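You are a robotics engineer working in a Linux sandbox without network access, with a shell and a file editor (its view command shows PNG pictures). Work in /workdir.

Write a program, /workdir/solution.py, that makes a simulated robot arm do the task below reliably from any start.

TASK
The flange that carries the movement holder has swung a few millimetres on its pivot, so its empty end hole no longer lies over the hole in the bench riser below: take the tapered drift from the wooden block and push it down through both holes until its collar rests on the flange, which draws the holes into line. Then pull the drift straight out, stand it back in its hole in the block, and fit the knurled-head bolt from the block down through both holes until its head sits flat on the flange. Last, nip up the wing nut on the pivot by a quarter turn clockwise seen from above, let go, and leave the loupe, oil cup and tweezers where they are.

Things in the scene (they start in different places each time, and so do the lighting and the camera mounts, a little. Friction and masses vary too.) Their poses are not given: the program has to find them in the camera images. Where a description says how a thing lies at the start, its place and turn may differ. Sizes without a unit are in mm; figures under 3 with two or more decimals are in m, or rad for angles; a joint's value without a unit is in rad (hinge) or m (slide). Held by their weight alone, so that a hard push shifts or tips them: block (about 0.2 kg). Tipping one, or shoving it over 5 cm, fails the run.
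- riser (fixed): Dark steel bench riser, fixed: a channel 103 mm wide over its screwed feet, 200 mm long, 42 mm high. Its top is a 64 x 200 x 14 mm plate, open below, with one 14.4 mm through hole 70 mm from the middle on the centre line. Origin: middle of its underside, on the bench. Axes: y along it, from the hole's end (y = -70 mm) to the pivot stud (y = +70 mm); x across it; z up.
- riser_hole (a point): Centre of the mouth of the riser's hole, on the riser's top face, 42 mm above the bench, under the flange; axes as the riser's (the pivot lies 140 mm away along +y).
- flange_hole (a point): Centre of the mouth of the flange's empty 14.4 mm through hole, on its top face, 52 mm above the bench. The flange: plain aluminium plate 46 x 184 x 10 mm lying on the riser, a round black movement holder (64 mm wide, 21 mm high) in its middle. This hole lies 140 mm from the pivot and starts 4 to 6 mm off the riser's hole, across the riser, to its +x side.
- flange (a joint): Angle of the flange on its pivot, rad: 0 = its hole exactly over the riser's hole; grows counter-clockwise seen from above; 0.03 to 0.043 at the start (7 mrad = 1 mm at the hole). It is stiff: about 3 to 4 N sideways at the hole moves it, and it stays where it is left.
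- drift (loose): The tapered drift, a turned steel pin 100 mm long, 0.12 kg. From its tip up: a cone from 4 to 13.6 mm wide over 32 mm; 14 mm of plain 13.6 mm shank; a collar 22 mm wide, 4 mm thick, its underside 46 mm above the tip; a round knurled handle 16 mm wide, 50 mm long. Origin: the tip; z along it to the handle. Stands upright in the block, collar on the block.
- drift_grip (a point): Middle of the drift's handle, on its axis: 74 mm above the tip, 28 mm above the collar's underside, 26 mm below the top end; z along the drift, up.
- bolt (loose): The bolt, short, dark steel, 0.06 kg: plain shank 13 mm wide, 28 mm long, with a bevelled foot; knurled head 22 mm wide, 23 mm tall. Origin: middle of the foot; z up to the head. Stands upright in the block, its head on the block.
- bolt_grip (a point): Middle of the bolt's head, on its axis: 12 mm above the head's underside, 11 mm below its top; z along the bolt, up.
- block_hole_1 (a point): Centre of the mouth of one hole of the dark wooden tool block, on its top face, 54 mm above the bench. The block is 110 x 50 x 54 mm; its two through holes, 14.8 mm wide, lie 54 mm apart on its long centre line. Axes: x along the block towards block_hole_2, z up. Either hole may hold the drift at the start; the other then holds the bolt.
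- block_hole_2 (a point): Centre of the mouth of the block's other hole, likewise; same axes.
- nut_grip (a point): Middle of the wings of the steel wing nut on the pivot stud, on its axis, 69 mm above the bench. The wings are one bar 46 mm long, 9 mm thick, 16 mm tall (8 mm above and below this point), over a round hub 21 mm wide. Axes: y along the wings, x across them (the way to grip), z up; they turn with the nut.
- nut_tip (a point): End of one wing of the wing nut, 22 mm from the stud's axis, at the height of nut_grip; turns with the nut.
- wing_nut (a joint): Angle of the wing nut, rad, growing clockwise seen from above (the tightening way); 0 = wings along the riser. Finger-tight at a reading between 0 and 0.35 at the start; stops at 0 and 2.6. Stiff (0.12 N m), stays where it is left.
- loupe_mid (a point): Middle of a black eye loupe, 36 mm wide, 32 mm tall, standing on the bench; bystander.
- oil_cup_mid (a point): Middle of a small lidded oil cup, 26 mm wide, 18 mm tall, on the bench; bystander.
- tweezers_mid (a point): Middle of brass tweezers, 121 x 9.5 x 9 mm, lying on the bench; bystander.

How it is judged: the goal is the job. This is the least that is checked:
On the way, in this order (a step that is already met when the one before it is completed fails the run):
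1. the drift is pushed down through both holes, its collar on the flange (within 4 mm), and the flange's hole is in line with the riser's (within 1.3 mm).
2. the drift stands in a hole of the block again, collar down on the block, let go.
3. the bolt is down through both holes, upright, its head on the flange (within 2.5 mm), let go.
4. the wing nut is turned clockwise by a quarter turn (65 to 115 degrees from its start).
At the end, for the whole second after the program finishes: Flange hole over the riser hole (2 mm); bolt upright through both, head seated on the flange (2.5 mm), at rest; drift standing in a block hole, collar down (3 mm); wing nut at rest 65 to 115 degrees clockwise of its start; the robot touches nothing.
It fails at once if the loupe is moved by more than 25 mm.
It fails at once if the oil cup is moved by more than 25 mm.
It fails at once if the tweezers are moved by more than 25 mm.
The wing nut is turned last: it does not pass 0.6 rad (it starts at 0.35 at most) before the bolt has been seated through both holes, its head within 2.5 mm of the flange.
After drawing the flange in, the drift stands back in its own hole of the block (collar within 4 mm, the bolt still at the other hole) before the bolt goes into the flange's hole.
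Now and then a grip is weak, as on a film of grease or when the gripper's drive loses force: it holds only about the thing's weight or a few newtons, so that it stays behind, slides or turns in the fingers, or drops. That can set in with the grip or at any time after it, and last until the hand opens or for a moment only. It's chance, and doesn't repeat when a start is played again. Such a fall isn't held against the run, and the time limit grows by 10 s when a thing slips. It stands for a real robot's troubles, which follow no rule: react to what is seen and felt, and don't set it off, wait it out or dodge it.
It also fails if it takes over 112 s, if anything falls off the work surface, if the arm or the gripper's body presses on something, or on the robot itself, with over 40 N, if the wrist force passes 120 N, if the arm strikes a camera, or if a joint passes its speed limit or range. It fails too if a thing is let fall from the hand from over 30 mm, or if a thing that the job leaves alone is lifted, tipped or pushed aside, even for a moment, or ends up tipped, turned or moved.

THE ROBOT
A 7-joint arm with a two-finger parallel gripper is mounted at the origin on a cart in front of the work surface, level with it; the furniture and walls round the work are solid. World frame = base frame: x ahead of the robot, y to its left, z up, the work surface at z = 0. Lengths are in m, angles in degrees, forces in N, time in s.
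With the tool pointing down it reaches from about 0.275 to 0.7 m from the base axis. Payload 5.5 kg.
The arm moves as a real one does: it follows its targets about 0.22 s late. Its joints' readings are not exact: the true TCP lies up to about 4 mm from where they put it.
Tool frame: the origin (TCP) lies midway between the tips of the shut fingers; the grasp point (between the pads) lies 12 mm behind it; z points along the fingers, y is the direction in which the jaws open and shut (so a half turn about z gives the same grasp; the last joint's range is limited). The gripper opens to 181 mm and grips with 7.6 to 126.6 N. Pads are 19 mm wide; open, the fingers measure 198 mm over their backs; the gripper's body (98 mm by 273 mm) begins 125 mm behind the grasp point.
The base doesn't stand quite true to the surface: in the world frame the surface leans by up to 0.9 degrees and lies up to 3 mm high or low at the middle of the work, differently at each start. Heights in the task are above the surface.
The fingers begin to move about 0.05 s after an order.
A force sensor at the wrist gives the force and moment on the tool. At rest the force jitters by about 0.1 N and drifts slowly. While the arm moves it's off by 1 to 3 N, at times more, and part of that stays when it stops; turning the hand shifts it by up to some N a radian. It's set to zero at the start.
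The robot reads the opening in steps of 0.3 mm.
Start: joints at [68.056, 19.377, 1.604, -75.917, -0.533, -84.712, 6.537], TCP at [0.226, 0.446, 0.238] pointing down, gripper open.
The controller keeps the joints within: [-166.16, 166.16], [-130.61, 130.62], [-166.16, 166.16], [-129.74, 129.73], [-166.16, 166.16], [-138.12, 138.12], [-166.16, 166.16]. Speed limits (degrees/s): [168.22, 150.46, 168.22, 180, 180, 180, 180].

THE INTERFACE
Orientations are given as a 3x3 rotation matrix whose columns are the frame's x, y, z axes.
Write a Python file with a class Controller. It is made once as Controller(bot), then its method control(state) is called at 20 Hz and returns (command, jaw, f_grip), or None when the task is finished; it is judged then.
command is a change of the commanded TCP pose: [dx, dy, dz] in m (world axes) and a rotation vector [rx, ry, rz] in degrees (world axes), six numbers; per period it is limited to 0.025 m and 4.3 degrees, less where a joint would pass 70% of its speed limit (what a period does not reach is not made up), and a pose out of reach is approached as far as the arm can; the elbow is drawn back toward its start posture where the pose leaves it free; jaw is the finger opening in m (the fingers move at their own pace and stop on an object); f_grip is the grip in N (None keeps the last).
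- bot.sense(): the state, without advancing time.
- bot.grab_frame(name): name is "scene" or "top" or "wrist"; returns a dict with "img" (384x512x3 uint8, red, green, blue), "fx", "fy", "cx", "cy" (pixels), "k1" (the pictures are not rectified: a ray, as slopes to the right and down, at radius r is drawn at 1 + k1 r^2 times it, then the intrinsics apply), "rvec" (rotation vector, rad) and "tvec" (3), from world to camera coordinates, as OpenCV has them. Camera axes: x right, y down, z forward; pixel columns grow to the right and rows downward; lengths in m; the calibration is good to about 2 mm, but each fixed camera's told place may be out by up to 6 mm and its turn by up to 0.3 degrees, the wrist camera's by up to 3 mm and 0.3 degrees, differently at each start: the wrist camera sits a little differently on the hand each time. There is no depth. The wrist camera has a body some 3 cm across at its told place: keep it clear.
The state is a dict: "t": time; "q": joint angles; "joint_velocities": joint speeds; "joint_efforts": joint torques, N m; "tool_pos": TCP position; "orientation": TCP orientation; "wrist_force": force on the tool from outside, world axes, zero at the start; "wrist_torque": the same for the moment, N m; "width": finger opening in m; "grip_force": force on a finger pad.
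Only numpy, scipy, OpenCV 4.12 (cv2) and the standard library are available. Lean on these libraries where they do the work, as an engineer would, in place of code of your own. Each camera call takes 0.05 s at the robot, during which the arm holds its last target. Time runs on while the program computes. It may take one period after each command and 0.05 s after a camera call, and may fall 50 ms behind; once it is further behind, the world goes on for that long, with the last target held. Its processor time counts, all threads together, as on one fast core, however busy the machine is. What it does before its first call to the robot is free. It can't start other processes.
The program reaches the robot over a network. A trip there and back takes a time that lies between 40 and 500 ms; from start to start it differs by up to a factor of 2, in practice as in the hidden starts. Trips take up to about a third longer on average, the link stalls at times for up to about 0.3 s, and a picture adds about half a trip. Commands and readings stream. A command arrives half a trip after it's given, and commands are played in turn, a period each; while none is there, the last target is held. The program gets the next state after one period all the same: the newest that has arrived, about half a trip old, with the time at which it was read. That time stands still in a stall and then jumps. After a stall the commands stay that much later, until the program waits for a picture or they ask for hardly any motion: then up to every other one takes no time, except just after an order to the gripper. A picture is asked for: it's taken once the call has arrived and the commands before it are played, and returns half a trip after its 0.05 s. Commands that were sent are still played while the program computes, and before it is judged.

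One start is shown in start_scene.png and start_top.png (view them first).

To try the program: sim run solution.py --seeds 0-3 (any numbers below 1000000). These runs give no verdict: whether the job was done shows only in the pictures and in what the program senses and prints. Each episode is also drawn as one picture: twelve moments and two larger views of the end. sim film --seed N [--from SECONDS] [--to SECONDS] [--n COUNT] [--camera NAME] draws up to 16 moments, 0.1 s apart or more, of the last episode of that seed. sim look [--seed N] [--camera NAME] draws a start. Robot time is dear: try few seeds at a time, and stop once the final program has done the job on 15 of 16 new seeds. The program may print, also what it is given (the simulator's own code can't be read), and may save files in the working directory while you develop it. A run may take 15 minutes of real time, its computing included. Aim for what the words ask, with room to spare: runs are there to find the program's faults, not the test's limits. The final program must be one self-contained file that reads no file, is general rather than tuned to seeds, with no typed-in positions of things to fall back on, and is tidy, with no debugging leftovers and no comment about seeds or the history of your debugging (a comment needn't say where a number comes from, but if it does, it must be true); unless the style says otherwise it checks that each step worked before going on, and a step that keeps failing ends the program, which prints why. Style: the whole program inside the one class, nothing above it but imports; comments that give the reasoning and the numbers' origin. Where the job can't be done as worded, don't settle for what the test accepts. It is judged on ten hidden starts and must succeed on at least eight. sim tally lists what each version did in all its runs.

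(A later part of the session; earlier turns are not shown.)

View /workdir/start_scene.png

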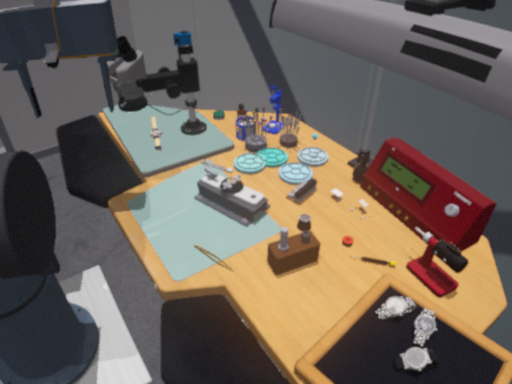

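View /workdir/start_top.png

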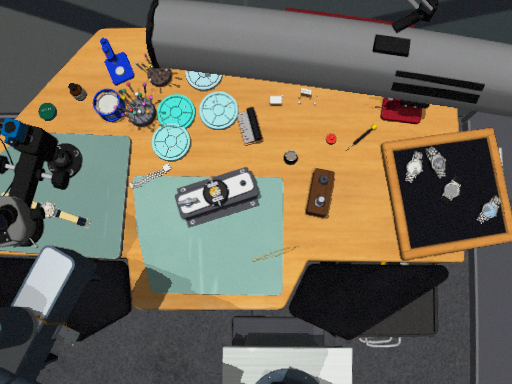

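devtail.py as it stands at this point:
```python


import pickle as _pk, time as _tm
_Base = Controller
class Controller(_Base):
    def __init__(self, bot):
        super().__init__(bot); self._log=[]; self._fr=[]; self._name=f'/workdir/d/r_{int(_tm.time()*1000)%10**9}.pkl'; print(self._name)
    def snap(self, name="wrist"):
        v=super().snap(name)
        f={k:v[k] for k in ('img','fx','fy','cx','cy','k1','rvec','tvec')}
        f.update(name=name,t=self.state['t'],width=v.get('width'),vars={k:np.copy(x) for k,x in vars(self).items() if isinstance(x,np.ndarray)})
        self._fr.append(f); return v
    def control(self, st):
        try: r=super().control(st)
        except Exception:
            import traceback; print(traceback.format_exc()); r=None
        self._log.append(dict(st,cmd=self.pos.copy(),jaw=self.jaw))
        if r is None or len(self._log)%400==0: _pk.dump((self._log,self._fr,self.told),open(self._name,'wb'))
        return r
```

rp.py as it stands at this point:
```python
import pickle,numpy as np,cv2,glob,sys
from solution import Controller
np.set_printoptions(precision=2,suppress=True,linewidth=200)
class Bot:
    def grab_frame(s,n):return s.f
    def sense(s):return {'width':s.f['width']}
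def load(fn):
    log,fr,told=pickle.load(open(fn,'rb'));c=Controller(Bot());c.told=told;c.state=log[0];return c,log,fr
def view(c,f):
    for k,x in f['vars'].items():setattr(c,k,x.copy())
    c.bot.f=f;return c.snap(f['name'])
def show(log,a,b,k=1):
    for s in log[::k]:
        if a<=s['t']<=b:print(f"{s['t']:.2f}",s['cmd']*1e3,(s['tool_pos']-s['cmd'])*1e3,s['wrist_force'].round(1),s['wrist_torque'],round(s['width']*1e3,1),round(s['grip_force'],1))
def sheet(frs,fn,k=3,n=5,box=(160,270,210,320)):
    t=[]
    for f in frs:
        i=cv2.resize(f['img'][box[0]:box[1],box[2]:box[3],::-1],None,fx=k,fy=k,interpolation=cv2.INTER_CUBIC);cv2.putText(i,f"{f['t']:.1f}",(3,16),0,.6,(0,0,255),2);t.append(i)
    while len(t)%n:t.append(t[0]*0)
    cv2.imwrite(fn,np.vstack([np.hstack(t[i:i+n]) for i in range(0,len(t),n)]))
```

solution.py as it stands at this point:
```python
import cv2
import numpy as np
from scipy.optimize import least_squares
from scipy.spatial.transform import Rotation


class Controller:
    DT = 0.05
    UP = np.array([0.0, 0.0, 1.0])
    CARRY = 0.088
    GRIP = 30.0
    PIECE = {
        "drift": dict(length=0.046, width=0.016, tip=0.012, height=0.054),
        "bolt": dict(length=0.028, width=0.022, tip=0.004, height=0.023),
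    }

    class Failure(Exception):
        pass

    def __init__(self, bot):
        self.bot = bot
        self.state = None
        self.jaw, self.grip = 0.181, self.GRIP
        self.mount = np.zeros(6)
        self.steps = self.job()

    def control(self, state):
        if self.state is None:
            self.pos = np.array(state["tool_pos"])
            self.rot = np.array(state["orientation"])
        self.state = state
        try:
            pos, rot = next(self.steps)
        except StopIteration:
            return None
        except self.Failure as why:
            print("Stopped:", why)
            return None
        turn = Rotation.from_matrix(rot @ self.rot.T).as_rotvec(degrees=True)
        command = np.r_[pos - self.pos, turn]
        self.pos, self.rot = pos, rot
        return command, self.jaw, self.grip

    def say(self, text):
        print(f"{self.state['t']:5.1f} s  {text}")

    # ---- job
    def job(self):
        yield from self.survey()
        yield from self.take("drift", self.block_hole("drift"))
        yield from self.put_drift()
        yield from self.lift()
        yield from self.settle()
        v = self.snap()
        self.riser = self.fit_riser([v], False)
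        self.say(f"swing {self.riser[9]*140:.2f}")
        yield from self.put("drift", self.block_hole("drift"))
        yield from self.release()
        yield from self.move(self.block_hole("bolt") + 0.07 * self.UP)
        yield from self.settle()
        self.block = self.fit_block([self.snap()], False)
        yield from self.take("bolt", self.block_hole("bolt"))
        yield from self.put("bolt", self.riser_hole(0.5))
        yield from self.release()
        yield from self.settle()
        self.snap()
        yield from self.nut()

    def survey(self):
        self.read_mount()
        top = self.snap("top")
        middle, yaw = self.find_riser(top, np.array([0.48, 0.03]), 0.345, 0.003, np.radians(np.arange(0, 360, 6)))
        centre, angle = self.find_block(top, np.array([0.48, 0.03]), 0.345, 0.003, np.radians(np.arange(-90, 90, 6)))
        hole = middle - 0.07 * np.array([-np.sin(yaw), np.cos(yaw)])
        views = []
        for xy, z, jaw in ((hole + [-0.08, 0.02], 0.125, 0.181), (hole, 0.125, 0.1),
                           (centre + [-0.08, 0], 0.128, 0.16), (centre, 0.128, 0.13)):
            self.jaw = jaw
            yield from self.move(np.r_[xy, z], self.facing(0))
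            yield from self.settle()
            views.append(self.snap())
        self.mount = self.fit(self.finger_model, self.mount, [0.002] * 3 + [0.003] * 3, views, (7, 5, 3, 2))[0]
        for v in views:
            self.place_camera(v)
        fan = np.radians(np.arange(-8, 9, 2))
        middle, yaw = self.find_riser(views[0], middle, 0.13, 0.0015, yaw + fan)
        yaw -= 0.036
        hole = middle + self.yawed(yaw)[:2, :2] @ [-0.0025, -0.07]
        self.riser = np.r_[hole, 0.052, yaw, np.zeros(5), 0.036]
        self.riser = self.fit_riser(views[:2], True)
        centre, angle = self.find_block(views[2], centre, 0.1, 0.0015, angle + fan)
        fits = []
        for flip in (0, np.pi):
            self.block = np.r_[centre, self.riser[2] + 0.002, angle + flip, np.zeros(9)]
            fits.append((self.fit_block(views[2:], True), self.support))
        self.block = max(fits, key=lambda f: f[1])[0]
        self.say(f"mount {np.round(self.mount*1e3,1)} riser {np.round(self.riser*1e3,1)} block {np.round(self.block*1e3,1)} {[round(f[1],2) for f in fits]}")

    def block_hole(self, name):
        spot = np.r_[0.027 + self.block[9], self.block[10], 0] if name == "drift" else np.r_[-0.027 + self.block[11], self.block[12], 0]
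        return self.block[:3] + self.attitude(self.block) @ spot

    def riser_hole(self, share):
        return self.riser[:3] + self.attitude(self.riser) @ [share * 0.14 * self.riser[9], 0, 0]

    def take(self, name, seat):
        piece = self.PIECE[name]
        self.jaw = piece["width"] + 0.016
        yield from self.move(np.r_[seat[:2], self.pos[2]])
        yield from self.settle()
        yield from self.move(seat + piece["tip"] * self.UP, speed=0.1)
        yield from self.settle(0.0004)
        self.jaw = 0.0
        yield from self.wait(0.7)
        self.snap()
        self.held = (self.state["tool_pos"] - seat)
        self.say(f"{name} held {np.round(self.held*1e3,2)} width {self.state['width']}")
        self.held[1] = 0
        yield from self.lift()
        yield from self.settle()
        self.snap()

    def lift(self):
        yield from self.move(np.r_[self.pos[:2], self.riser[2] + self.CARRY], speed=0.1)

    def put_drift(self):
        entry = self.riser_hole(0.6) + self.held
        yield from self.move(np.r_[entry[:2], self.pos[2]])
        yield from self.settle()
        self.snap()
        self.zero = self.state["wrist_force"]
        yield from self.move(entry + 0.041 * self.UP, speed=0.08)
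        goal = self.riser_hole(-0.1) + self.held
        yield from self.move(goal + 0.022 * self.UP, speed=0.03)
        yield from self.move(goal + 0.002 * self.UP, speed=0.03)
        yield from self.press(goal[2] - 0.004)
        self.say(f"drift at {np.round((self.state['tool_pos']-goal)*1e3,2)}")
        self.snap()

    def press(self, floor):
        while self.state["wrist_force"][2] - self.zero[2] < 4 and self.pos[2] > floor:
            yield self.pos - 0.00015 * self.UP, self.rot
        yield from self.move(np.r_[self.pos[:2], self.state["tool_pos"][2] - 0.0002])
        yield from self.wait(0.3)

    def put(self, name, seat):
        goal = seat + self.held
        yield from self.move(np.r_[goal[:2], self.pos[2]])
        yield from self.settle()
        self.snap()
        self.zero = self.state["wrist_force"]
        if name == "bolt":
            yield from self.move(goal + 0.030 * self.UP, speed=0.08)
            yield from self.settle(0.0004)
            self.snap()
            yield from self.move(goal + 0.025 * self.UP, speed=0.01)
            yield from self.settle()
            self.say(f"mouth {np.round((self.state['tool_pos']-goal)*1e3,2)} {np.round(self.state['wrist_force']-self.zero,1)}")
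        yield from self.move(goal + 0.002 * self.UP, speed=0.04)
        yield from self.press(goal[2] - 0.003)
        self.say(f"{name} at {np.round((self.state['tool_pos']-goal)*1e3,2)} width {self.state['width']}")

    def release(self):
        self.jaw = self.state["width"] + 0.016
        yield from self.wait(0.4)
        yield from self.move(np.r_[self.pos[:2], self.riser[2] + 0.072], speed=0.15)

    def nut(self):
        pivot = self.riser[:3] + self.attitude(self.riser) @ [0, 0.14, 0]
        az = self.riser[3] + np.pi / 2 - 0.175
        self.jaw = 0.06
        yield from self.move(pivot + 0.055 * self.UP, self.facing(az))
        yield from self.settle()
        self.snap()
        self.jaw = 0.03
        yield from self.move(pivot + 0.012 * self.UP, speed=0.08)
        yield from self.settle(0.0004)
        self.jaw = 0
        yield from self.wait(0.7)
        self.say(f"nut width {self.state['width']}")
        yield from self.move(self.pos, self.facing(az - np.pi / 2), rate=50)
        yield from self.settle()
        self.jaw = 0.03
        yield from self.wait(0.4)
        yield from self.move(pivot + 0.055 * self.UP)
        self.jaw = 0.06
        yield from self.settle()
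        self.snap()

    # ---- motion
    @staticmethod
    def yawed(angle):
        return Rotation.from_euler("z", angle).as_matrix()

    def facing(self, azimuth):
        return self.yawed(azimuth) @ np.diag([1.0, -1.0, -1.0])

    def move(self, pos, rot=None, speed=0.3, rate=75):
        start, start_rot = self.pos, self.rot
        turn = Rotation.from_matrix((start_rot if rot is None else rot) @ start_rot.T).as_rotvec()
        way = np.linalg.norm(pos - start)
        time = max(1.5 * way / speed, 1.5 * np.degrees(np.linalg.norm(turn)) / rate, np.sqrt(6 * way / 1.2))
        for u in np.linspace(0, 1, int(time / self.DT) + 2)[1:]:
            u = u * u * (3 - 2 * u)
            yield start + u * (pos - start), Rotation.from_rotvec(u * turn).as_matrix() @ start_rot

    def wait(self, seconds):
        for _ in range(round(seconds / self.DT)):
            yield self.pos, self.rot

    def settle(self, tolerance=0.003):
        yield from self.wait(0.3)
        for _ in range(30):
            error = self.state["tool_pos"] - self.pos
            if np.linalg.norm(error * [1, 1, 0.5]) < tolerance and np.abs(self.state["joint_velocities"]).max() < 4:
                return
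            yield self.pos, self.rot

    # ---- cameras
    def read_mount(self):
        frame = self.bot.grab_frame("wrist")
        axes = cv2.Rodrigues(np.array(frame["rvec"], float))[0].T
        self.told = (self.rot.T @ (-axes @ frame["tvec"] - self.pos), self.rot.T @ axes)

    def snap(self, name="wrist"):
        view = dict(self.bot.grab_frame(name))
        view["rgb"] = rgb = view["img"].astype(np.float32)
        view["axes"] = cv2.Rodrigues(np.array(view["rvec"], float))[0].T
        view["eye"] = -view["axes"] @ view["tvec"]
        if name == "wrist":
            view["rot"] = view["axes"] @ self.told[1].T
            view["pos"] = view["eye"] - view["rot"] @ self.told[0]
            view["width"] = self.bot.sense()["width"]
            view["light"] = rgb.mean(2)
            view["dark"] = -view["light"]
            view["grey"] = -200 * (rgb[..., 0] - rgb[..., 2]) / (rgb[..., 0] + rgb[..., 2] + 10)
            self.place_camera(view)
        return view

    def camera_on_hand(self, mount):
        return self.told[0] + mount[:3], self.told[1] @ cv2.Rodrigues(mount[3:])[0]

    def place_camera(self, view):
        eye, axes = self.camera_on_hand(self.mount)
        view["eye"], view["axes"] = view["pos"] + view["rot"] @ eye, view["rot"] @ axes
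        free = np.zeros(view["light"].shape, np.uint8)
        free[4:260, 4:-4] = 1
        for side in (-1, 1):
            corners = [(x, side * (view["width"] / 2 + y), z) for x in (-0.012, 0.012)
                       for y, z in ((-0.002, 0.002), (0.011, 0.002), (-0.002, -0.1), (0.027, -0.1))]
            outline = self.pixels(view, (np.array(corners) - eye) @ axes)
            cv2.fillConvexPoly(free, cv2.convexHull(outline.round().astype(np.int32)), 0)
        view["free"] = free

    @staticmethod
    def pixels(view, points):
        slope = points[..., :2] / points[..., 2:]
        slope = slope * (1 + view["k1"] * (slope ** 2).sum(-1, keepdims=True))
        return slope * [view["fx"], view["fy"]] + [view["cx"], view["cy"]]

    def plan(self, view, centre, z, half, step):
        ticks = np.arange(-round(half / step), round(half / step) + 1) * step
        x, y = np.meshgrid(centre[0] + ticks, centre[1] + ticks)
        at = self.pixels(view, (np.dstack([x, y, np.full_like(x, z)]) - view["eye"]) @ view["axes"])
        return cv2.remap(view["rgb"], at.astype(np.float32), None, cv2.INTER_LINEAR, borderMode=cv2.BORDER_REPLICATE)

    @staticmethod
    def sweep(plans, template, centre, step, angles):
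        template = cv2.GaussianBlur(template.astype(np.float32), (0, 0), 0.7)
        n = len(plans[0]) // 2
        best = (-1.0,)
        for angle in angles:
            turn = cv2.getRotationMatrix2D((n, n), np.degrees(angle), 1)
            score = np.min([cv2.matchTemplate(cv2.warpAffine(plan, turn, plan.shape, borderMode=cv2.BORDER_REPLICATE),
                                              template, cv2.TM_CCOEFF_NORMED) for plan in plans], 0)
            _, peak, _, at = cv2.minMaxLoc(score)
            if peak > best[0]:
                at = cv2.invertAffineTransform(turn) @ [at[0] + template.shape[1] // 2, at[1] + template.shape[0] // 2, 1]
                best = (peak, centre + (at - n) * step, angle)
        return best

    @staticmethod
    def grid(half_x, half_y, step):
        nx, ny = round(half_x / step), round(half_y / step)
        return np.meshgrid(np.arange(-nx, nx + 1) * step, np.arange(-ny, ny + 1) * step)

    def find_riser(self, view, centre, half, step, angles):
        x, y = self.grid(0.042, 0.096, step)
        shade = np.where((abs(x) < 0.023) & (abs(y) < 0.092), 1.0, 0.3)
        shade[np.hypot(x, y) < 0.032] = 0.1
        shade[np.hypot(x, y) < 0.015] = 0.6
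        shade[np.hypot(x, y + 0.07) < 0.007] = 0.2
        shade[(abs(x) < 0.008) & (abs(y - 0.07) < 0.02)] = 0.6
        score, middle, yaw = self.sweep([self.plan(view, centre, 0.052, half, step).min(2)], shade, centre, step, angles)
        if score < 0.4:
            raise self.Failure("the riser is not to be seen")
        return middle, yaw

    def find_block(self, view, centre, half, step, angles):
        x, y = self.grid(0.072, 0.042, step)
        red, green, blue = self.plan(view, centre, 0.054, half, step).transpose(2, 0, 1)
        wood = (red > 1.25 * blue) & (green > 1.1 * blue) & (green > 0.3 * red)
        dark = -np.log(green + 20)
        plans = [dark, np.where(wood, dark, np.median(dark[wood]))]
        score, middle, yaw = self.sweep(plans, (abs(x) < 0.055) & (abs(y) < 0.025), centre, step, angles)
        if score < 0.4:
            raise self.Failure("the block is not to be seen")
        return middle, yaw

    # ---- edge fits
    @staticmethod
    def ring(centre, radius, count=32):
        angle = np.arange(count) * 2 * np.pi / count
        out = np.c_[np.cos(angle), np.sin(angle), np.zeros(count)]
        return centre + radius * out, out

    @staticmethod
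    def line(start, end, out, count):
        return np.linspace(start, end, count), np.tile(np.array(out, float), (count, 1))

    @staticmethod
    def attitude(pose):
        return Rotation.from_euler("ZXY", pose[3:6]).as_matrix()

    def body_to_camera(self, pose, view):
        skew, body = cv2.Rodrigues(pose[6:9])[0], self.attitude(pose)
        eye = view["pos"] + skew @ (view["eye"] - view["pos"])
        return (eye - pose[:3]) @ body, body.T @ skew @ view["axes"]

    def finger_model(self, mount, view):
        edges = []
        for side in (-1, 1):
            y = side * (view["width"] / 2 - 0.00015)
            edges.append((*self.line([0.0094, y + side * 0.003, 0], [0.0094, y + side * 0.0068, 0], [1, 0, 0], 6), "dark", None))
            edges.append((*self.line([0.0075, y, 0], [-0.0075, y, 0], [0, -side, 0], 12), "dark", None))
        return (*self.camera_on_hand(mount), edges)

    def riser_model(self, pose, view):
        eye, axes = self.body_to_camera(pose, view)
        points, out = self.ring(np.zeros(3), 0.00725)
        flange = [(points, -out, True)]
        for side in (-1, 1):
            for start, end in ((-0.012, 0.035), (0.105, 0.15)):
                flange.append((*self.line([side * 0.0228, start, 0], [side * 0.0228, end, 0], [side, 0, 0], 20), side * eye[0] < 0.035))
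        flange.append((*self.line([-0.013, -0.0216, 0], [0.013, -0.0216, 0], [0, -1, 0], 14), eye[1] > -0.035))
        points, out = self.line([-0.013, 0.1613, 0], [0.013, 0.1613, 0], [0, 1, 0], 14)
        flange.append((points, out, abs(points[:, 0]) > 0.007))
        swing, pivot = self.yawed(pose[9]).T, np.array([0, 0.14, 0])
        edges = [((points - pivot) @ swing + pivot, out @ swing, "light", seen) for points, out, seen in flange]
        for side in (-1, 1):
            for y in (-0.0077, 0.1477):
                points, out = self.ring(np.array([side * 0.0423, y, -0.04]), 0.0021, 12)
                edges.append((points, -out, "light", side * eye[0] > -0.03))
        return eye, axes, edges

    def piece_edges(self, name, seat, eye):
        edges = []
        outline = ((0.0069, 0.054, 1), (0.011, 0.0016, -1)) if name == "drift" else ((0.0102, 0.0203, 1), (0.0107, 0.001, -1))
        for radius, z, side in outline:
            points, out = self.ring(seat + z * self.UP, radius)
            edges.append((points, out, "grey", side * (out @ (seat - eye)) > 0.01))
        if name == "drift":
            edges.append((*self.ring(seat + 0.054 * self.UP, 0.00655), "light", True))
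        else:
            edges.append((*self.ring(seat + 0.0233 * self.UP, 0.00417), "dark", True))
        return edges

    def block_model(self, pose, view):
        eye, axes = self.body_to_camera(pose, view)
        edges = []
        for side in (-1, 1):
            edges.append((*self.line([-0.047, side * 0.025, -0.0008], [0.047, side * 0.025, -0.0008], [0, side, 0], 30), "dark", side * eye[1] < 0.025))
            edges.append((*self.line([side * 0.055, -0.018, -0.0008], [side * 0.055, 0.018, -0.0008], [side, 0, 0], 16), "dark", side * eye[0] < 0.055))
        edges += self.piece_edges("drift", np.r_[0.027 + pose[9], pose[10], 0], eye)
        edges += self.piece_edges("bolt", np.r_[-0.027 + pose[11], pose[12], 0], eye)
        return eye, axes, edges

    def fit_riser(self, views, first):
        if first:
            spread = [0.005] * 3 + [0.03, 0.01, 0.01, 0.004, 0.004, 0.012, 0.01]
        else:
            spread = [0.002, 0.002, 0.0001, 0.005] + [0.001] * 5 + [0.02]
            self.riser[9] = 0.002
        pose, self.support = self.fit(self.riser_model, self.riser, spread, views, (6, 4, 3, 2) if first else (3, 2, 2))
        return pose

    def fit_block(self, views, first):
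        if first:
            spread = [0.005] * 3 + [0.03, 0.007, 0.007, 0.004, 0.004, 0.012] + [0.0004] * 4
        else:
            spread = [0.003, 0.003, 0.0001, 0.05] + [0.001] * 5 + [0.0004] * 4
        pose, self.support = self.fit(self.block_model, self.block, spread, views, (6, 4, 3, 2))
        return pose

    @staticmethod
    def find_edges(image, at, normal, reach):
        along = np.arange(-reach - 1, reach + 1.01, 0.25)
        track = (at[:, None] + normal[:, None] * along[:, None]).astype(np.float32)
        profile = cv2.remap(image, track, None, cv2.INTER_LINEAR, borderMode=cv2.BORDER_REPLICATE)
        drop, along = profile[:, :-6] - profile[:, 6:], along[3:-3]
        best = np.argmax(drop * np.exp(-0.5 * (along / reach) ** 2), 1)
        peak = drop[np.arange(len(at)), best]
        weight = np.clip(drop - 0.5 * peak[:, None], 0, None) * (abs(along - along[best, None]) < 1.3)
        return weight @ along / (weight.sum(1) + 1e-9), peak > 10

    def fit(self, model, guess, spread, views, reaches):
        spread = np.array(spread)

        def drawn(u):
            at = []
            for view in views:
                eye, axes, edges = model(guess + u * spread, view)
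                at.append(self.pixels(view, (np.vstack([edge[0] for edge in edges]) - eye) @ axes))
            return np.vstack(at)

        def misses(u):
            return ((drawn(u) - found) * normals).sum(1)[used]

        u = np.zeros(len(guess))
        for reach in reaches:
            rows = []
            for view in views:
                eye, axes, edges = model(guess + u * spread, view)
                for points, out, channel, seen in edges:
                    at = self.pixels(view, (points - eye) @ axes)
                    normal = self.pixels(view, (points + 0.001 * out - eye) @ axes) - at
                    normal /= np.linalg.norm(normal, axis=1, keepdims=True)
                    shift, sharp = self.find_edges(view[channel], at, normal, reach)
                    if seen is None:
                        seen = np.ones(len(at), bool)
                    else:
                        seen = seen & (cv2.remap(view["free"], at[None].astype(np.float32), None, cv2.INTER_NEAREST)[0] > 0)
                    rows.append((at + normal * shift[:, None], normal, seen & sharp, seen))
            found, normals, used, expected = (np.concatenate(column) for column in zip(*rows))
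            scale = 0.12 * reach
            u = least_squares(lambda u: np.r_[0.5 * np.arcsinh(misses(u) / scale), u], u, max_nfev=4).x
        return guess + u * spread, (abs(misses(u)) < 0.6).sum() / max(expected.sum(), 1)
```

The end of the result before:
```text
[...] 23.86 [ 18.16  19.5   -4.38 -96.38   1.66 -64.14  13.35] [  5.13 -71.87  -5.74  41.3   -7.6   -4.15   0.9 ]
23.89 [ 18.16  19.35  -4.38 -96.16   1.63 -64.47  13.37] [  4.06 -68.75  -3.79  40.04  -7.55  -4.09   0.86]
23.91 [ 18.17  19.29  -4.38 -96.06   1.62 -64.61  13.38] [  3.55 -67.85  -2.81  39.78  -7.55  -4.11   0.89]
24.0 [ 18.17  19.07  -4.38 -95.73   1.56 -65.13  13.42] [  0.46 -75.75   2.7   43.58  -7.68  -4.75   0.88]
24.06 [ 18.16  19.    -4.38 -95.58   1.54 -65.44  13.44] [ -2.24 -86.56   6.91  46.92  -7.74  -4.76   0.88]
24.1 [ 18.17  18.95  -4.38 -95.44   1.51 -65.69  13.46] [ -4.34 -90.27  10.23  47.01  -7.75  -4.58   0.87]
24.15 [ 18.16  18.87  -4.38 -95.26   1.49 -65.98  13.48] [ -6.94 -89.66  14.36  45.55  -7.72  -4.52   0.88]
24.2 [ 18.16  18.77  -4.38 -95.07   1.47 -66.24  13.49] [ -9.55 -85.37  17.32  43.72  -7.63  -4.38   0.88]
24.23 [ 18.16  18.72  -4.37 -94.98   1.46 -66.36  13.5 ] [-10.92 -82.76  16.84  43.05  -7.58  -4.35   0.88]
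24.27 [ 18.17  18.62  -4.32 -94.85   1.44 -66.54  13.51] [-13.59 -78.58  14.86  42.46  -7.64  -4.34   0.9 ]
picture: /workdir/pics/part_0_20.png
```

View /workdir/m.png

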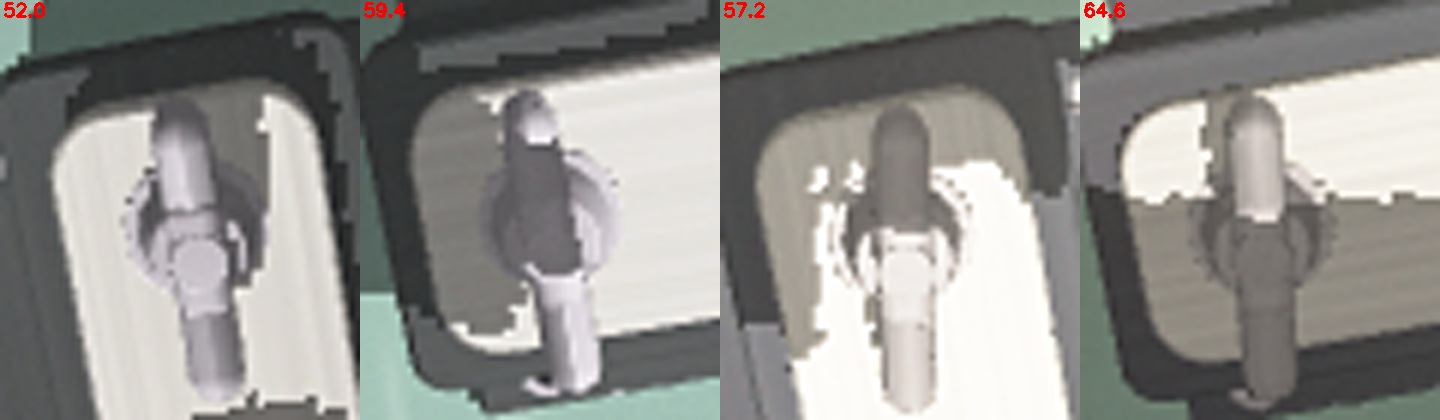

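```bash
cd /workdir; cat > t1.py <<'E'
from rp import *
import time
def contrast(c,view,eye,axes,points,out):
    at=c.pixels(view,(points-eye)@axes);n=c.pixels(view,(points+.001*out-eye)@axes)-at
    n*=0.8/np.linalg.norm(n,axis=-1,keepdims=True)
    def step(d):
        a,b=(cv2.remap(view['rgb'],(at+s*d).astype(np.float32),None,cv2.INTER_LINEAR) for s in(1,-1))
        return np.linalg.norm(a-b,axis=-1)
    across,along=step(n),step(n[...,::-1]*[1,-1])
    return ((across-along)/(across+along+20)).mean(-1)
def marks(c,name):
    rs={'drift':((.0069,.054,-1),(.011,.0016,1),(.0064,.054,1)),'bolt':((.0102,.0203,-1),(.0107,.001,1),(.00417,.0233,0))}[name]
    P,D=[],[]
    for r,z,s in rs:
        p,d=c.ring(z*c.UP,r,48 if s else 24);k=(s*d[:,0]>.65)|(s==0);P.append(p[k]);D.append(d[k])
    return np.vstack(P),np.vstack(D)
for fn in ('d/r_219201790.pkl','d/r_219201655.pkl'):
  c,log,fr=load(fn)
  for i,f in enumerate(fr):
    if i in(5,6,7,8,9,10,12,13,14,15):
      v=view(c,f);name='drift' if i<11 else 'bolt';t=time.process_time()
      P,D=marks(c,name);tip=c.PIECE[name]['tip'];piv=(c.PIECE[name]['height']-tip)/2
      s,a=[g.ravel() for g in np.meshgrid(np.arange(-12,45,.5)*1e-3,np.radians(np.arange(-20,21,1.)))]
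      from scipy.spatial.transform import Rotation as R
      M=R.from_euler('y',a).as_matrix()
      pts=np.einsum('hij,hpj->hpi',M,P[None]-(tip+piv+s)[:,None,None]*c.UP)+piv*c.UP
      out=np.einsum('hij,pj->hpi',M,D)
      eye,axes=c.camera_on_hand(c.mount);F=np.array([1,-1,-1])
      sc=contrast(c,v,eye,axes,pts*F,out*F);k=sc.argmax();z=a==0;k0=np.where(z,sc,-1).argmax()
      far=(abs(s-s[k])>.005)|(abs(a-a[k])>.09)
      print(name,round(f['t'],1),'best %.2f s %.1f a %.0f | a=0 %.2f s %.1f | rival %.2f'%(sc[k],s[k]*1e3,np.degrees(a[k]),sc[k0],s[k0]*1e3,sc[far].max()),round(time.process_time()-t,3))
  for f in fr[-2:]:
    v=view(c,f);p0=c.riser.copy()
    pose,sup=c.fit(c.riser_model,c.riser,[.003,.003,.0001,.008]+[.001]*5+[.01],[v],(5,3,2));print((pose-p0)*1e3,sup,pose[9]*140)
    print('pivot move',(pose[:3]+c.attitude(pose)@[0,.14,0]-p0[:3]-c.attitude(p0)@[0,.14,0])*1e3)
    eye,axes=c.body_to_camera(pose,v)
    P=np.array([[s*.0045,e*y,.02] for s in(-1,1) for e in(-1,1) for y in np.linspace(.009,.019,8)]);D=np.sign(P)*[1,0,0]
    a=np.radians(np.arange(-20,160));M=R.from_euler('z',-a).as_matrix()
    sc=contrast(c,v,eye,axes,np.einsum('hij,pj->hpi',M,P)+[0,.14,0],np.einsum('hij,pj->hpi',M,D));k=sc.argmax();print('nut',np.degrees(a[k]),sc[k],sc[abs(a-a[k])>.25].max(),sc[k-8:k+9])
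E
python3 t1.py
```

```text
drift 14.3 best 0.65 s 1.5 a 2 | a=0 0.55 s 3.0 | rival 0.40 0.267
drift 16.3 best 0.64 s 1.5 a 2 | a=0 0.54 s 1.5 | rival 0.41 0.096
drift 19.0 best 0.48 s 1.5 a 2 | a=0 0.39 s 3.5 | rival 0.35 0.094
drift 24.2 best 0.60 s 2.0 a 1 | a=0 0.59 s 2.5 | rival 0.42 0.087
drift 26.3 best 0.48 s 1.5 a 1 | a=0 0.42 s 0.0 | rival 0.34 0.087
drift 29.0 best 0.61 s 1.5 a 0 | a=0 0.61 s 1.5 | rival 0.44 0.089
bolt 40.0 best 0.58 s 1.0 a 3 | a=0 0.57 s 1.5 | rival 0.52 0.163
bolt 42.3 best 0.60 s 1.0 a 1 | a=0 0.59 s 1.5 | rival 0.52 0.151
bolt 45.0 best 0.56 s 2.0 a -3 | a=0 0.52 s 1.5 | rival 0.52 0.121
bolt 47.2 best 0.44 s 0.5 a 3 | a=0 0.40 s 0.5 | rival 0.42 0.278
[ 1.77 -0.3   0.01  1.47 -0.02  0.03  0.17  0.05 -0.05  9.8 ] 0.9014084507042254 -0.45348912840619127
pivot move [ 1.58 -0.37  0.01]
nut 5.0 0.48885006 0.16631725 [0.18 0.16 0.16 0.2  0.27 0.35 0.4  0.46 0.49 0.46 0.48 0.48 0.43 0.34 0.23 0.18 0.25]
[ 0.89 -0.14  0.04  1.24 -0.   -0.    0.48  0.19 -0.03 12.96] 0.7017543859649122 -0.011597473384384153
pivot move [ 0.73 -0.2   0.04]
nut 98.0 0.4210513 0.099768944 [0.16 0.26 0.28 0.32 0.32 0.39 0.4  0.41 0.42 0.38 0.3  0.24 0.26 0.22 0.16 0.11 0.07]
drift 13.2 best 0.57 s 0.0 a 0 | a=0 0.57 s 0.0 | rival 0.35 0.093
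drift 15.2 best 0.45 s 0.0 a 1 | a=0 0.42 s 1.0 | rival 0.27 0.096
drift 17.0 best 0.53 s 0.0 a 1 | a=0 0.53 s 0.5 | rival 0.36 0.095
drift 22.1 best 0.38 s 2.0 a 0 | a=0 0.38 s 2.0 | rival 0.34 0.092
drift 24.3 best 0.49 s 0.5 a 0 | a=0 0.49 s 0.5 | rival 0.34 0.094
drift 26.2 best 0.40 s 0.5 a 0 | a=0 0.40 s 0.5 | rival 0.29 0.095
bolt 37.0 best 0.52 s 0.5 a 0 | a=0 0.52 s 0.5 | rival 0.44 0.407
bolt 39.0 best 0.56 s 0.0 a 1 | a=0 0.55 s 0.0 | rival 0.49 0.119
bolt 40.9 best 0.58 s 0.0 a 1 | a=0 0.58 s 0.0 | rival 0.53 0.147
bolt 43.1 best 0.49 s 0.5 a 2 | a=0 0.48 s 0.0 | rival 0.44 0.116
[ 1.4  -0.95 -0.01  0.08 -0.07 -0.12 -0.02  0.13 -0.02  5.33] 0.9436619718309859 -1.5011800630068672
pivot move [ 1.38 -0.95 -0.02]
nut 1.0 0.5472899 0.16771755 [0.28 0.32 0.35 0.38 0.41 0.41 0.43 0.5  0.55 0.54 0.51 0.46 0.44 0.31 0.29 0.25 0.19]
[ 1.03 -0.07  0.03 -0.59 -0.04 -0.01  0.49  0.03 -0.01  5.63] 0.7043478260869566 -1.4589773732335178
pivot move [ 1.11 -0.07  0.03]
nut 90.0 0.35571265 0.09588104 [ 0.05  0.08  0.11  0.15  0.21  0.32  0.31  0.34  0.36  0.3   0.28  0.27  0.23  0.17  0.1   0.06 -0.02]
```

```bash
cd /workdir; python3 - <<'E'
s=open('solution.py').read()
a=s.index('    # ---- job');b=s.index('    # ---- motion')
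new='''    # ---- job
    def job(self):
        yield from self.survey()
        for _ in range(3):
            yield from self.deliver("drift", "flange")
            yield from self.pick_up("drift")
            self.say(f"flange hole {140 * self.riser[9]:.1f} mm off the riser's")
            if abs(0.14 * self.riser[9]) < 0.001:
                break
        else:
            raise self.Failure("the drift does not draw the holes into line")
        for name, site in (("drift", "block"), ("bolt", "flange")):
            for _ in range(3):
                yield from self.deliver(name, site)
                if (yield from self.let_go(name)):
                    break
            else:
                raise self.Failure(f"the {name} does not stay seated in the {site}")
        yield from self.turn_nut()
        self.say("done")

    def survey(self):
        self.read_mount()
        top, area = self.snap("top"), np.array([0.48, 0.03])
        middle, yaw = self.find_riser(top, area, 0.345, 0.003, np.radians(np.arange(0, 360, 6)))
        centre, angle = self.find_block(top, area, 0.345, 0.003, np.radians(np.arange(-90, 90, 6)))
        hole = middle - 0.07 * np.array([-np.sin(yaw), np.cos(yaw)])
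        views = []
        for xy, jaw in ((hole + [-0.08, 0.02], 0.181), (hole, 0.1), (centre + [-0.08, 0], 0.15)):
            self.jaw = jaw
            yield from self.move(np.r_[xy, 0.128], self.facing(0))
            views.append((yield from self.look()))
        self.mount = self.fit(self.finger_model, self.mount, [0.002] * 3 + [0.003] * 3, views, (7, 5, 3, 2))[0]
        for view in views:
            self.place_camera(view)
        fan = np.radians(np.arange(-8, 9, 2))
        middle, yaw = self.find_riser(views[0], middle, 0.13, 0.0015, yaw + fan)
        yaw -= 0.036
        hole = middle + self.yawed(yaw)[:2, :2] @ [-0.0025, -0.07]
        spread = [0.005] * 3 + [0.03, 0.01, 0.01, 0.004, 0.004, 0.012]
        self.riser, riser_share = self.fit(self.riser_model, np.r_[hole, 0.052, yaw, np.zeros(5), 0.036],
                                           spread + [0.01], views[:2])
        centre, angle = self.find_block(views[2], centre, 0.1, 0.0015, angle + fan)
        spread += [0.0004] * 4
        fits = [self.fit(self.block_model, np.r_[centre, self.riser[2] + 0.002, angle + flip, np.zeros(9)], spread, views[2:])
                for flip in (0, np.pi)]
        self.block = max(fits, key=lambda fit: fit[1])[0]
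        self.jaw = 0.06
        yield from self.hover(self.seat("drift", "block"))
        views.append((yield from self.look()))
        self.block, block_share = self.fit(self.block_model, np.r_[self.block[:4], np.zeros(9)], spread, views[2:])
        self.say(f"riser {np.round(self.riser*1e3,1).tolist()} {riser_share:.2f} block {np.round(self.block*1e3,1).tolist()} {block_share:.2f} {[round(float(f[1]),2) for f in fits]}")
        if min(riser_share, block_share) < 0.4:
            raise self.Failure("the riser or the block does not match its outline")
        yield from self.grasp("drift", self.seat("drift", "block"))

    def seat(self, name, site, share=0.5):
        if site == "flange":
            return self.riser[:3] + self.attitude(self.riser) @ [share * 0.14 * self.riser[9], 0, 0]
        spot = np.r_[0.027 + self.block[9], self.block[10], 0] if name == "drift" else np.r_[self.block[11] - 0.027, self.block[12], 0]
        return self.block[:3] + self.attitude(self.block) @ spot

    def refit(self, site, view):
        still = [0.0001, 0.006] + [0.001] * 5
        if site == "flange":
            fits = [self.fit(self.riser_model, np.r_[self.riser[:9], swing], [0.002, 0.002] + still + [0.02], [view], (4, 3, 2))
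                    for swing in {0.0, self.riser[9]}]
            pose, share = max(fits, key=lambda fit: fit[1])
            self.say(f"  refit riser {np.round((pose-self.riser)[:2]*1e3,2)} swing {pose[9]*140:.2f} {share:.2f}")
            if share > 0.4:
                self.riser = pose
        else:
            still[1] = 0.05
            pose, share = self.fit(self.block_model, np.r_[self.block[:9], np.zeros(4)], [0.004, 0.004] + still + [0.0004] * 4, [view])
            self.say(f"  refit block {np.round((pose-self.block)[:4]*1e3,2)} {share:.2f}")
            if share > 0.4:
                self.block = pose

    def deliver(self, name, site):
        for _ in range(4):
            yield from self.pick_up(name)
            if (yield from self.insert(name, site)):
                return
        raise self.Failure(f"the {name} will not go into the {site}")

    def holding(self, name):
        return self.jaw == 0 and self.state["width"] > 0.011

    def pick_up(self, name):
        for _ in range(4):
            if not self.holding(name):
                yield from self.grasp(name, (yield from self.find(name)))
            site = self.where[name]
            if site == "hand":
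                return
            yield from self.pull_out(name)
            view = yield from self.look(0.015)
            if not self.holding(name):
                self.say(f"the {name} stayed behind")
                continue
            self.where[name] = "hand"
            if not self.slipped(name, view):
                self.refit(site, view)
                return
            if (yield from self.insert(name, site)) and self.holding(name):
                yield from self.open_and_rise()
        raise self.Failure(f"the {name} keeps slipping out of the fingers")

    def find(self, name):
        self.jaw = 0.06
        yield from self.move(np.r_[self.pos[:2], max(self.pos[2], self.riser[2] + self.HOVER)], speed=0.1)
        for site in sorted(("block", "flange"), key=lambda site: site != self.last[name]):
            seat = self.seat(name, site)
            yield from self.hover(seat)
            self.where[name] = site
            view = yield from self.look()
            self.refit(site, view)
            seat = self.seat(name, site)
            if self.stands(name, view, seat):
                return seat
        self.snap("top"), self.snap("scene")
        raise self.Failure(f"the {name} is lost")

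    def grasp(self, name, seat):
        piece = self.PIECE[name]
        self.jaw = piece["width"] + 0.016
        yield from self.move(np.r_[seat[:2], self.pos[2]])
        yield from self.descend(seat + piece["tip"] * self.UP, 0.09)
        yield from self.settle(0.0008)
        yield from self.close()
        self.held = (self.state["tool_pos"] - seat) * [1, 0, 1]
        self.tilt = 0.0
        self.say(f"{name} gripped {np.round((self.state['tool_pos'] - seat)*1e3,2)} {self.state['width']*1e3:.1f}")

    def close(self):
        self.jaw = 0.0
        for _ in range(30):
            width = self.state["width"]
            yield self.pos, self.rot
            if self.state["grip_force"] > 0.6 * self.grip and width == self.state["width"]:
                return

    def pull_out(self, name):
        start = self.state["tool_pos"][2]
        while self.state["tool_pos"][2] < start + 0.0008 and self.pos[2] < start + 0.008:
            yield self.pos + 0.006 * self.DT * self.UP, self.rot
        top, speed = self.riser[2] + self.CARRY, 0.006
        clear = self.PIECE[name]["length"]
        while self.pos[2] < top:
            speed = min(speed + 0.002 + 0.1 * speed, np.interp(self.pos[2] - start, [clear - 0.015, clear + 0.015], [0.035, 0.08]),
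                        0.01 + 6 * (top - self.pos[2]))
            yield self.pos + speed * self.DT * self.UP, self.rot

    def insert(self, name, site):
        piece = self.PIECE[name]
        self.where[name], self.last[name] = "hand", site
        yield from self.move(np.r_[(self.seat(name, site) + self.held)[:2], self.pos[2]])
        view = yield from self.look()
        if not self.holding(name):
            self.say(f"the {name} fell")
            return False
        slipped = self.slipped(name, view)
        self.refit(site, view)
        for shift in self.SEARCH:
            entry = goal = self.seat(name, site) + self.held + np.r_[shift, 0]
            if (name, site) == ("drift", "flange"):
                entry = entry + 0.1 * (self.seat(name, site, 1) - self.seat(name, site, 0))
                goal = goal - self.seat(name, site) + self.seat(name, site, -0.0004 / max(abs(0.14 * self.riser[9]), 0.002))
            yield from self.move(np.r_[entry[:2], self.pos[2]], self.facing(0, self.tilt))
            give = max(self.held[2] - piece["stop"], 0)
            touch = yield from self.descend(goal, 0.06, piece["length"], give + 0.002, entry)
            short = self.state["tool_pos"][2] - goal[2]
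            self.say(f"{name} in {site}: touch {touch} {np.round((self.state['tool_pos']-goal)*1e3,2)}")
            if not self.holding(name):
                return False
            if not touch or abs(short) > 0.003:
                slipped |= self.slipped(name, (yield from self.look()))
                short = self.state["tool_pos"][2] - self.held[2] - self.seat(name, site)[2]
            elif site == "flange" and not slipped and name == "drift":
                self.riser[2] += np.clip(short, -0.0015, 0.0015)
            if short < 0.004:
                self.where[name] = site
                if slipped:
                    yield from self.open_and_rise()
                return True
            self.say(f"the {name} stopped {1000 * short:.0f} mm short")
            yield from self.pull_out(name)
            yield from self.settle()
        return False

    def open_and_rise(self):
        if self.jaw == 0:
            self.jaw = self.state["width"] + 0.018
            yield from self.wait(0.35)
        yield from self.move(np.r_[self.pos[:2], self.riser[2] + self.HOVER], speed=0.12)

    def let_go(self, name):
        yield from self.open_and_rise()
        self.jaw = 0.06
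        site = self.where[name]
        view = yield from self.look(0.01)
        self.refit(site, view)
        return self.stands(name, view, self.seat(name, site))

    def turn_nut(self):
        self.jaw = 0.06
        azimuth = self.riser[3] + np.pi / 2 - 0.175
        azimuth = (azimuth + np.pi / 4) % np.pi - np.pi / 4
        across = azimuth + 0.175
        yield from self.move(self.pivot() + 0.05 * self.UP, self.facing(azimuth))
        start = None
        for attempt in range(5):
            view = yield from self.look()
            self.refit("flange", view)
            angle = self.nut_angle(view)
            start = angle if start is None else start
            left = start + np.pi / 2 - angle
            self.say(f"wing nut turned {np.degrees(angle - start):.0f} degrees, at {np.degrees(angle):.0f}")
            if abs(left) < np.radians(12):
                return
            if attempt == 4:
                break
            self.jaw = 0.028
            yield from self.move(np.r_[self.pivot()[:2], self.pos[2]], self.facing(across - angle))
            yield from self.descend(self.pivot() + 0.0155 * self.UP, 0.06)
            yield from self.settle(0.0008)
            yield from self.close()
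            self.say(f"nut width {self.state['width']*1e3:.1f} {np.round((self.state['tool_pos']-self.pos)*1e3,1)} {np.round(self.state['wrist_force'],1)}")
            yield from self.move(np.r_[self.state["tool_pos"][:2], self.pos[2]], self.facing(across - angle - left), rate=60)
            yield from self.settle()
            self.jaw = 0.028
            yield from self.wait(0.35)
            yield from self.move(self.pivot() + 0.05 * self.UP, speed=0.08)
            self.jaw = 0.06
        raise self.Failure("the wing nut does not turn")

    def pivot(self):
        return self.riser[:3] + self.attitude(self.riser) @ [0, 0.14, 0]

    # ---- outline searches
    def contrast(self, view, points, out):
        at = self.pixels(view, (points - view["eye"]) @ view["axes"])
        normal = self.pixels(view, (points + 0.001 * out - view["eye"]) @ view["axes"]) - at
        normal *= 0.8 / np.linalg.norm(normal, axis=-1, keepdims=True)

        def step(way):
            ahead, behind = (cv2.remap(view["rgb"], (at + sign * way).astype(np.float32), None, cv2.INTER_LINEAR) for sign in (1, -1))
            return np.linalg.norm(ahead - behind, axis=-1)

        across, along = step(normal), step(normal[..., ::-1] * [1, -1])
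        return ((across - along) / (across + along + 20)).mean(-1)

    def match_piece(self, name, view, seats, turns):
        points, outs = [], []
        for radius, z, side in self.PIECE[name]["rims"]:
            rim, out = self.ring(z * self.UP, radius, 48 if side else 24)
            keep = (side * out[:, 0] > 0.65) | (side == 0)
            points.append(rim[keep])
            outs.append(out[keep])
        turns = turns.transpose(0, 2, 1)
        return self.contrast(view, seats[:, None] + np.vstack(points) @ turns, np.vstack(outs) @ turns)

    def slipped(self, name, view):
        piece = self.PIECE[name]
        drop, tilt = (grid.ravel() for grid in np.meshgrid(np.arange(-0.008, piece["height"] - 0.002, 0.001),
                                                           np.radians(np.arange(-24, 25, 1.5))))
        drop = drop + piece["tip"]
        turns = Rotation.from_euler("y", self.tilt + tilt).as_matrix()
        pad = np.maximum(piece["height"] - drop, 0) / 2
        held = np.outer(pad, -self.UP) + turns[:, :, 2] * (pad + drop)[:, None]
        hand = view["rot"] * [1, -1, -1]
        score = self.match_piece(name, view, view["pos"] - held @ hand.T, hand @ turns)
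        same = (abs(held[:, 2] - self.held[2]) < 0.0035) & (abs(tilt) < np.radians(4))
        best = score.argmax()
        self.say(f"  in hand {score[same].max():.2f} best {score[best]:.2f} {(held[best]-self.held)*1e3} {np.degrees(tilt[best]):.0f}")
        if score[best] < score[same].max() + 0.08:
            return False
        self.say(f"the {name} has slipped in the fingers")
        if abs(tilt[best]) > np.radians(4):
            self.tilt += tilt[best]
        self.held = self.yawed(0) @ Rotation.from_euler("y", -self.tilt).apply(held[best] if self.tilt else held[best, 2] * self.UP)
        return True

    def stands(self, name, view, seat):
        shifts = np.array([(x, y, 0) for x in np.arange(-3, 3.1, 0.5) for y in np.arange(-3, 3.1, 0.5)]) / 1000
        score = self.match_piece(name, view, seat + shifts, np.tile(np.eye(3), (len(shifts), 1, 1)))
        self.say(f"  {name} stands {score.max():.2f} {shifts[score.argmax()] * 1e3}")
        return score.max() > 0.3

    def nut_angle(self, view):
        flanks = np.array([(side * 0.0045, end * y, 0.02) for side in (-1, 1) for end in (-1, 1) for y in np.linspace(0.009, 0.019, 8)])
        angles = np.radians(np.arange(-20, 160))
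        turns = Rotation.from_euler("z", self.riser[3] - angles).as_matrix().transpose(0, 2, 1)
        score = self.contrast(view, self.pivot() + flanks @ turns, (np.sign(flanks) * [1, 0, 0]) @ turns)
        score = np.convolve(score, np.ones(5) / 5, "same")
        self.say(f"  nut {score.max():.2f} rival {score[abs(angles-angles[score.argmax()])>.25].max():.2f}")
        return angles[score.argmax()]

'''
s=s[:a]+new+s[b:]
s=s.replace('''    def facing(self, azimuth):
        return self.yawed(azimuth) @ np.diag([1.0, -1.0, -1.0])
''','''    @staticmethod
    def facing(azimuth, tilt=0.0):
        return Rotation.from_euler("ZY", [azimuth, -tilt]).as_matrix() * [1, -1, -1]

    def hover(self, seat):
        yield from self.move(np.r_[seat[:2], self.riser[2] + self.HOVER], self.facing(0))

    def look(self, tolerance=0.004):
        yield from self.settle(tolerance)
        return self.snap()

    def descend(self, goal, fast, length=0.0, beyond=0.0, entry=None):
        entry = goal if entry is None else entry
        zero, speed = self.state["wrist_force"][2], 0.0
        left = self.pos[2] - goal[2]
        while left > -beyond:
            limit = np.interp(left, [0.0015, 0.007, length + 0.008, length + 0.03], [0.005, 0.025, 0.025, fast])
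            speed = min(speed + 0.003 + 0.1 * speed, limit)
            left = max(left - speed * self.DT, -beyond)
            yield goal + np.interp(left, [0.022, 0.04], [0, 1]) * (entry - goal) * [1, 1, 0] + left * self.UP, self.rot
            if self.state["wrist_force"][2] - zero > 6:
                yield np.r_[self.pos[:2], self.state["tool_pos"][2] + 0.0004], self.rot
                return True
        for _ in range(20 if beyond else 0):
            yield self.pos, self.rot
            if self.state["wrist_force"][2] - zero > 6:
                return True
        return False
''')
s=s.replace("np.abs(self.state[\"joint_velocities\"]).max() < 4:","np.abs(self.state[\"joint_velocities\"]).max() < max(1000 * tolerance, 1.5):")
a=s.index('    def fit_riser');b=s.index('    @staticmethod\n    def find_edges')
s=s[:a]+s[b:]
s=s.replace("def fit(self, model, guess, spread, views, reaches):","def fit(self, model, guess, spread, views, reaches=(6, 4, 3, 2)):")
s=s.replace('''        edges += self.piece_edges("drift", np.r_[0.027 + pose[9], pose[10], 0], eye)
        edges += self.piece_edges("bolt", np.r_[-0.027 + pose[11], pose[12], 0], eye)
''','''        if self.where["drift"] == "block":
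            edges += self.piece_edges("drift", np.r_[0.027 + pose[9], pose[10], 0], eye)
        if self.where["bolt"] == "block":
            edges += self.piece_edges("bolt", np.r_[-0.027 + pose[11], pose[12], 0], eye)
''')
s=s.replace('''length=0.046, width=0.016, tip=0.012, height=0.054),''','''length=0.046, width=0.016, tip=0.012, stop=0.004, height=0.054,
                      rims=((0.0069, 0.054, -1), (0.011, 0.0016, 1), (0.0064, 0.054, 1))),''')
s=s.replace('''length=0.028, width=0.022, tip=0.004, height=0.023),''','''length=0.028, width=0.022, tip=0.005, stop=0.002, height=0.023,
                     rims=((0.0102, 0.0203, -1), (0.0107, 0.001, 1), (0.00417, 0.0233, 0))),''')
s=s.replace("    GRIP = 30.0\n","    HOVER = 0.074\n    GRIP = 30.0\n    SEARCH = ((0, 0), (0.0017, 0), (-0.0017, 0), (0, 0.0017), (0, -0.0017))\n")
s=s.replace("        self.steps = self.job()",'''        self.where = dict(drift="block", bolt="block")
        self.last = dict(self.where)
        self.steps = self.job()''')
open('solution.py','w').write(s)
E
sed -i "s/f.update(name=name,/f.update(where=dict(self.where),name=name,/" devtail.py
sed -i "s/    c.bot.f=f;return/    c.where=f.get('where',c.where);c.bot.f=f;return/" rp.py
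cat solution.py devtail.py > dev.py; sim run dev.py --seeds 2,25
```

```text
seed 2: ran (73.62 s, 2.73 s of it while the program computed)
  peaks (forces smoothed over 0.04 s; joint_speed as a share of its limit): {'wrist_N': 53.05, 'joint_speed': 0.3}
  printed:
    /workdir/d/r_219715214.pkl
      9.4 s  riser [454.3, 126.9, 49.9, 5960.8, 0.6, -0.6, -0.1, -0.2, -7.3, 39.1] 0.99 block [475.3, -164.0, 47.1, 125.6, 7.5, -0.1, -1.2, -1.7, -13.3, 0.2, 0.1, 0.2, 0.1] 0.99 [1.0, 0.68]
     13.0 s  drift gripped [ 0.05  0.19 12.01] 15.3
     16.3 s    in hand 0.53 best 0.53 [ 0.80954534  0.         -0.02626305] 2
     16.3 s    refit block [-1.7   0.09 -0.    8.15] 0.71
     18.8 s    in hand 0.54 best 0.54 [-0.05429395  0.          0.98504522] 0
     18.8 s    refit riser [ 0.26 -0.41] swing 5.37 0.93
     23.7 s  drift in flange: touch True [ 0.36  0.17 -1.07]
     27.0 s    in hand 0.54 best 0.54 [-0.05429395  0.         -0.01495478] 0
     27.0 s    refit riser [-0.25  0.25] swing -1.61 0.84
     27.0 s  flange hole -1.6 mm off the riser's
     28.0 s    in hand 0.55 best 0.55 [-0.05429395  0.         -0.01495478] 0
     28.0 s    refit riser [-0.08  0.08] swing -1.40 0.86
     32.7 s  drift in flange: touch True [ 0.31  0.14 -0.01]
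     36.0 s    in hand 0.54 best 0.54 [-0.05429395  0.         -0.01495478] 0
     36.0 s    refit riser [ 0.01 -0.07] swing -0.81 0.82
     36.0 s  flange hole -0.8 mm off the riser's
     38.8 s    in hand 0.57 best 0.57 [ 0.80954534  0.         -0.02626305] 2
     38.8 s    refit block [-0.19 -0.11 -0.    4.14] 0.72
     43.5 s  drift in block: touch True [ 0.32  0.15 -0.02]
     45.0 s    refit block [ 0.47  0.2  -0.   -4.07] 1.00
     45.0 s    drift stands 0.65 [ 0.  -0.5  0. ]
     46.5 s    refit block [ 0.06  0.04 -0.02 -1.45] 1.00
     46.5 s    bolt stands 0.56 [0. 0. 0.]
     49.9 s  bolt gripped [0.14 0.2  5.48] 20.0
     52.9 s    in hand 0.59 best 0.59 [ 0.22766592  0.         -0.48775221] 2
     52.9 s    refit block [-0.93  0.48  0.   -3.43] 0.92
     55.3 s    in hand 0.56 best 0.56 [ 0.59389203  0.         -0.50214127] 3
     55.3 s    refit riser [ 0.05 -0.2 ] swing -0.69 0.86
     59.6 s  bolt in flange: touch True [ 0.43  0.12 -0.07]
     61.2 s    refit riser [-0.03 -0.08] swing 0.05 0.65
     61.2 s    bolt stands 0.64 [ 1.  -0.5  0. ]
     63.6 s    refit riser [ 1.43 -0.57] swing 0.21 0.96
     63.6 s    nut 0.48 rival 0.16
     63.6 s  wing nut turned 0 degrees, at 14
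     66.5 s  nut width 15.6 [-0.5 -0.9 -0.3] [5.7 1.7 4.4]
     71.7 s    refit riser [-0.78 -0.04] swing -0.18 0.64
     71.7 s    nut 0.32 rival 0.12
     71.7 s  wing nut turned 90 degrees, at 104
     71.7 s  done
seed 25: stopped at 67.82 s: the arm or the gripper's body pressed on something with over 40 N (arm wrist2 on bench_lamp_c0) (67.82 s, 2.18 s of it while the program computed)
  peaks (forces smoothed over 0.04 s; joint_speed as a share of its limit): {'wrist_N': 44.11, 'joint_speed': 0.36}
  printed:
    /workdir/d/r_219714860.pkl
      9.8 s  riser [542.0, 21.7, 49.7, 6180.9, -4.7, 12.0, 1.1, 0.2, -6.7, 32.6] 0.97 block [475.0, -138.9, 51.6, -219.3, -5.0, 12.3, 0.3, -3.3, -11.4, 0.3, 0.1, 0.1, 0.1] 0.99 [0.99, 0.7]
     13.1 s  drift gripped [ 0.07  0.24 12.1 ] 15.3
     16.0 s  the drift stayed behind
     17.1 s    refit block [ 0.11 -0.08  0.    0.35] 0.99
     17.1 s    drift stands 0.58 [0.5 0.5 0. ]
     20.4 s  drift gripped [ 0.23  0.22 12.5 ] 15.3
     23.5 s    in hand 0.54 best 0.54 [0.65087928 0.         0.48923605] 2
     23.5 s    refit block [-0.92  0.5   0.    4.58] 0.84
     25.6 s    in hand 0.39 best 0.40 [-6.28869936 -0.         45.18298559] -6
     25.6 s    refit riser [ 0.29 -0.25] swing 4.81 0.92
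     30.3 s  drift in flange: touch True [ 0.37  0.21 -0.87]
     33.7 s    in hand 0.41 best 0.41 [-0.22604849  0.          1.50071566] 0
     33.7 s    refit riser [-0.17  0.05] swing -1.25 0.86
     33.7 s  flange hole -1.3 mm off the riser's
     34.5 s    in hand 0.40 best 0.40 [-0.22604849  0.          1.50071566] 0
     34.5 s    refit riser [-0.04 -0.06] swing -1.59 0.83
     39.2 s  drift in flange: touch True [ 0.28  0.16 -0.07]
     42.6 s    in hand 0.46 best 0.46 [-0.22604849  0.          1.50071566] 0
     42.6 s    refit riser [-0.03 -0.04] swing -0.73 0.83
     42.6 s  flange hole -0.7 mm off the riser's
     44.5 s    in hand 0.55 best 0.55 [-0.22604849  0.          0.50071566] 0
     44.5 s    refit block [ 0.09 -0.06  0.    1.84] 0.85
     48.9 s  drift in block: touch True [ 0.43 -0.21 -0.07]
     50.4 s    refit block [ 0.76 -0.07  0.01 -0.61] 0.99
     50.4 s    drift stands 0.58 [0.5 0.  0. ]
     52.0 s    refit block [-0.33 -0.03  0.01  0.34] 0.99
     52.0 s    bolt stands 0.62 [0. 0. 0.]
     55.3 s  bolt gripped [0.07 0.24 5.43] 20.0
     58.2 s    in hand 0.62 best 0.62 [-0.06865088  0.          2.56521723] 0
     58.2 s    refit block [ 0.94  0.25  0.   -7.06] 0.92
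     60.1 s    in hand 0.58 best 0.61 [-1.79337052 -0.          4.47482851] -6
     60.1 s    refit riser [-0.02 -0.07] swing -0.59 0.83
     62.9 s  bolt in flange: touch True [-0.27  0.19 21.78]
     63.4 s    in hand 0.45 best 0.55 [-3.25777257 -0.          6.27217812] -10
     63.4 s  the bolt has slipped in the fingers
     63.4 s  the bolt stopped 12 mm short
seed 2 drawn, picture: /workdir/pics/film_7_2.png
seed 25 drawn, picture: /workdir/pics/film_7_25.png
2 run
```

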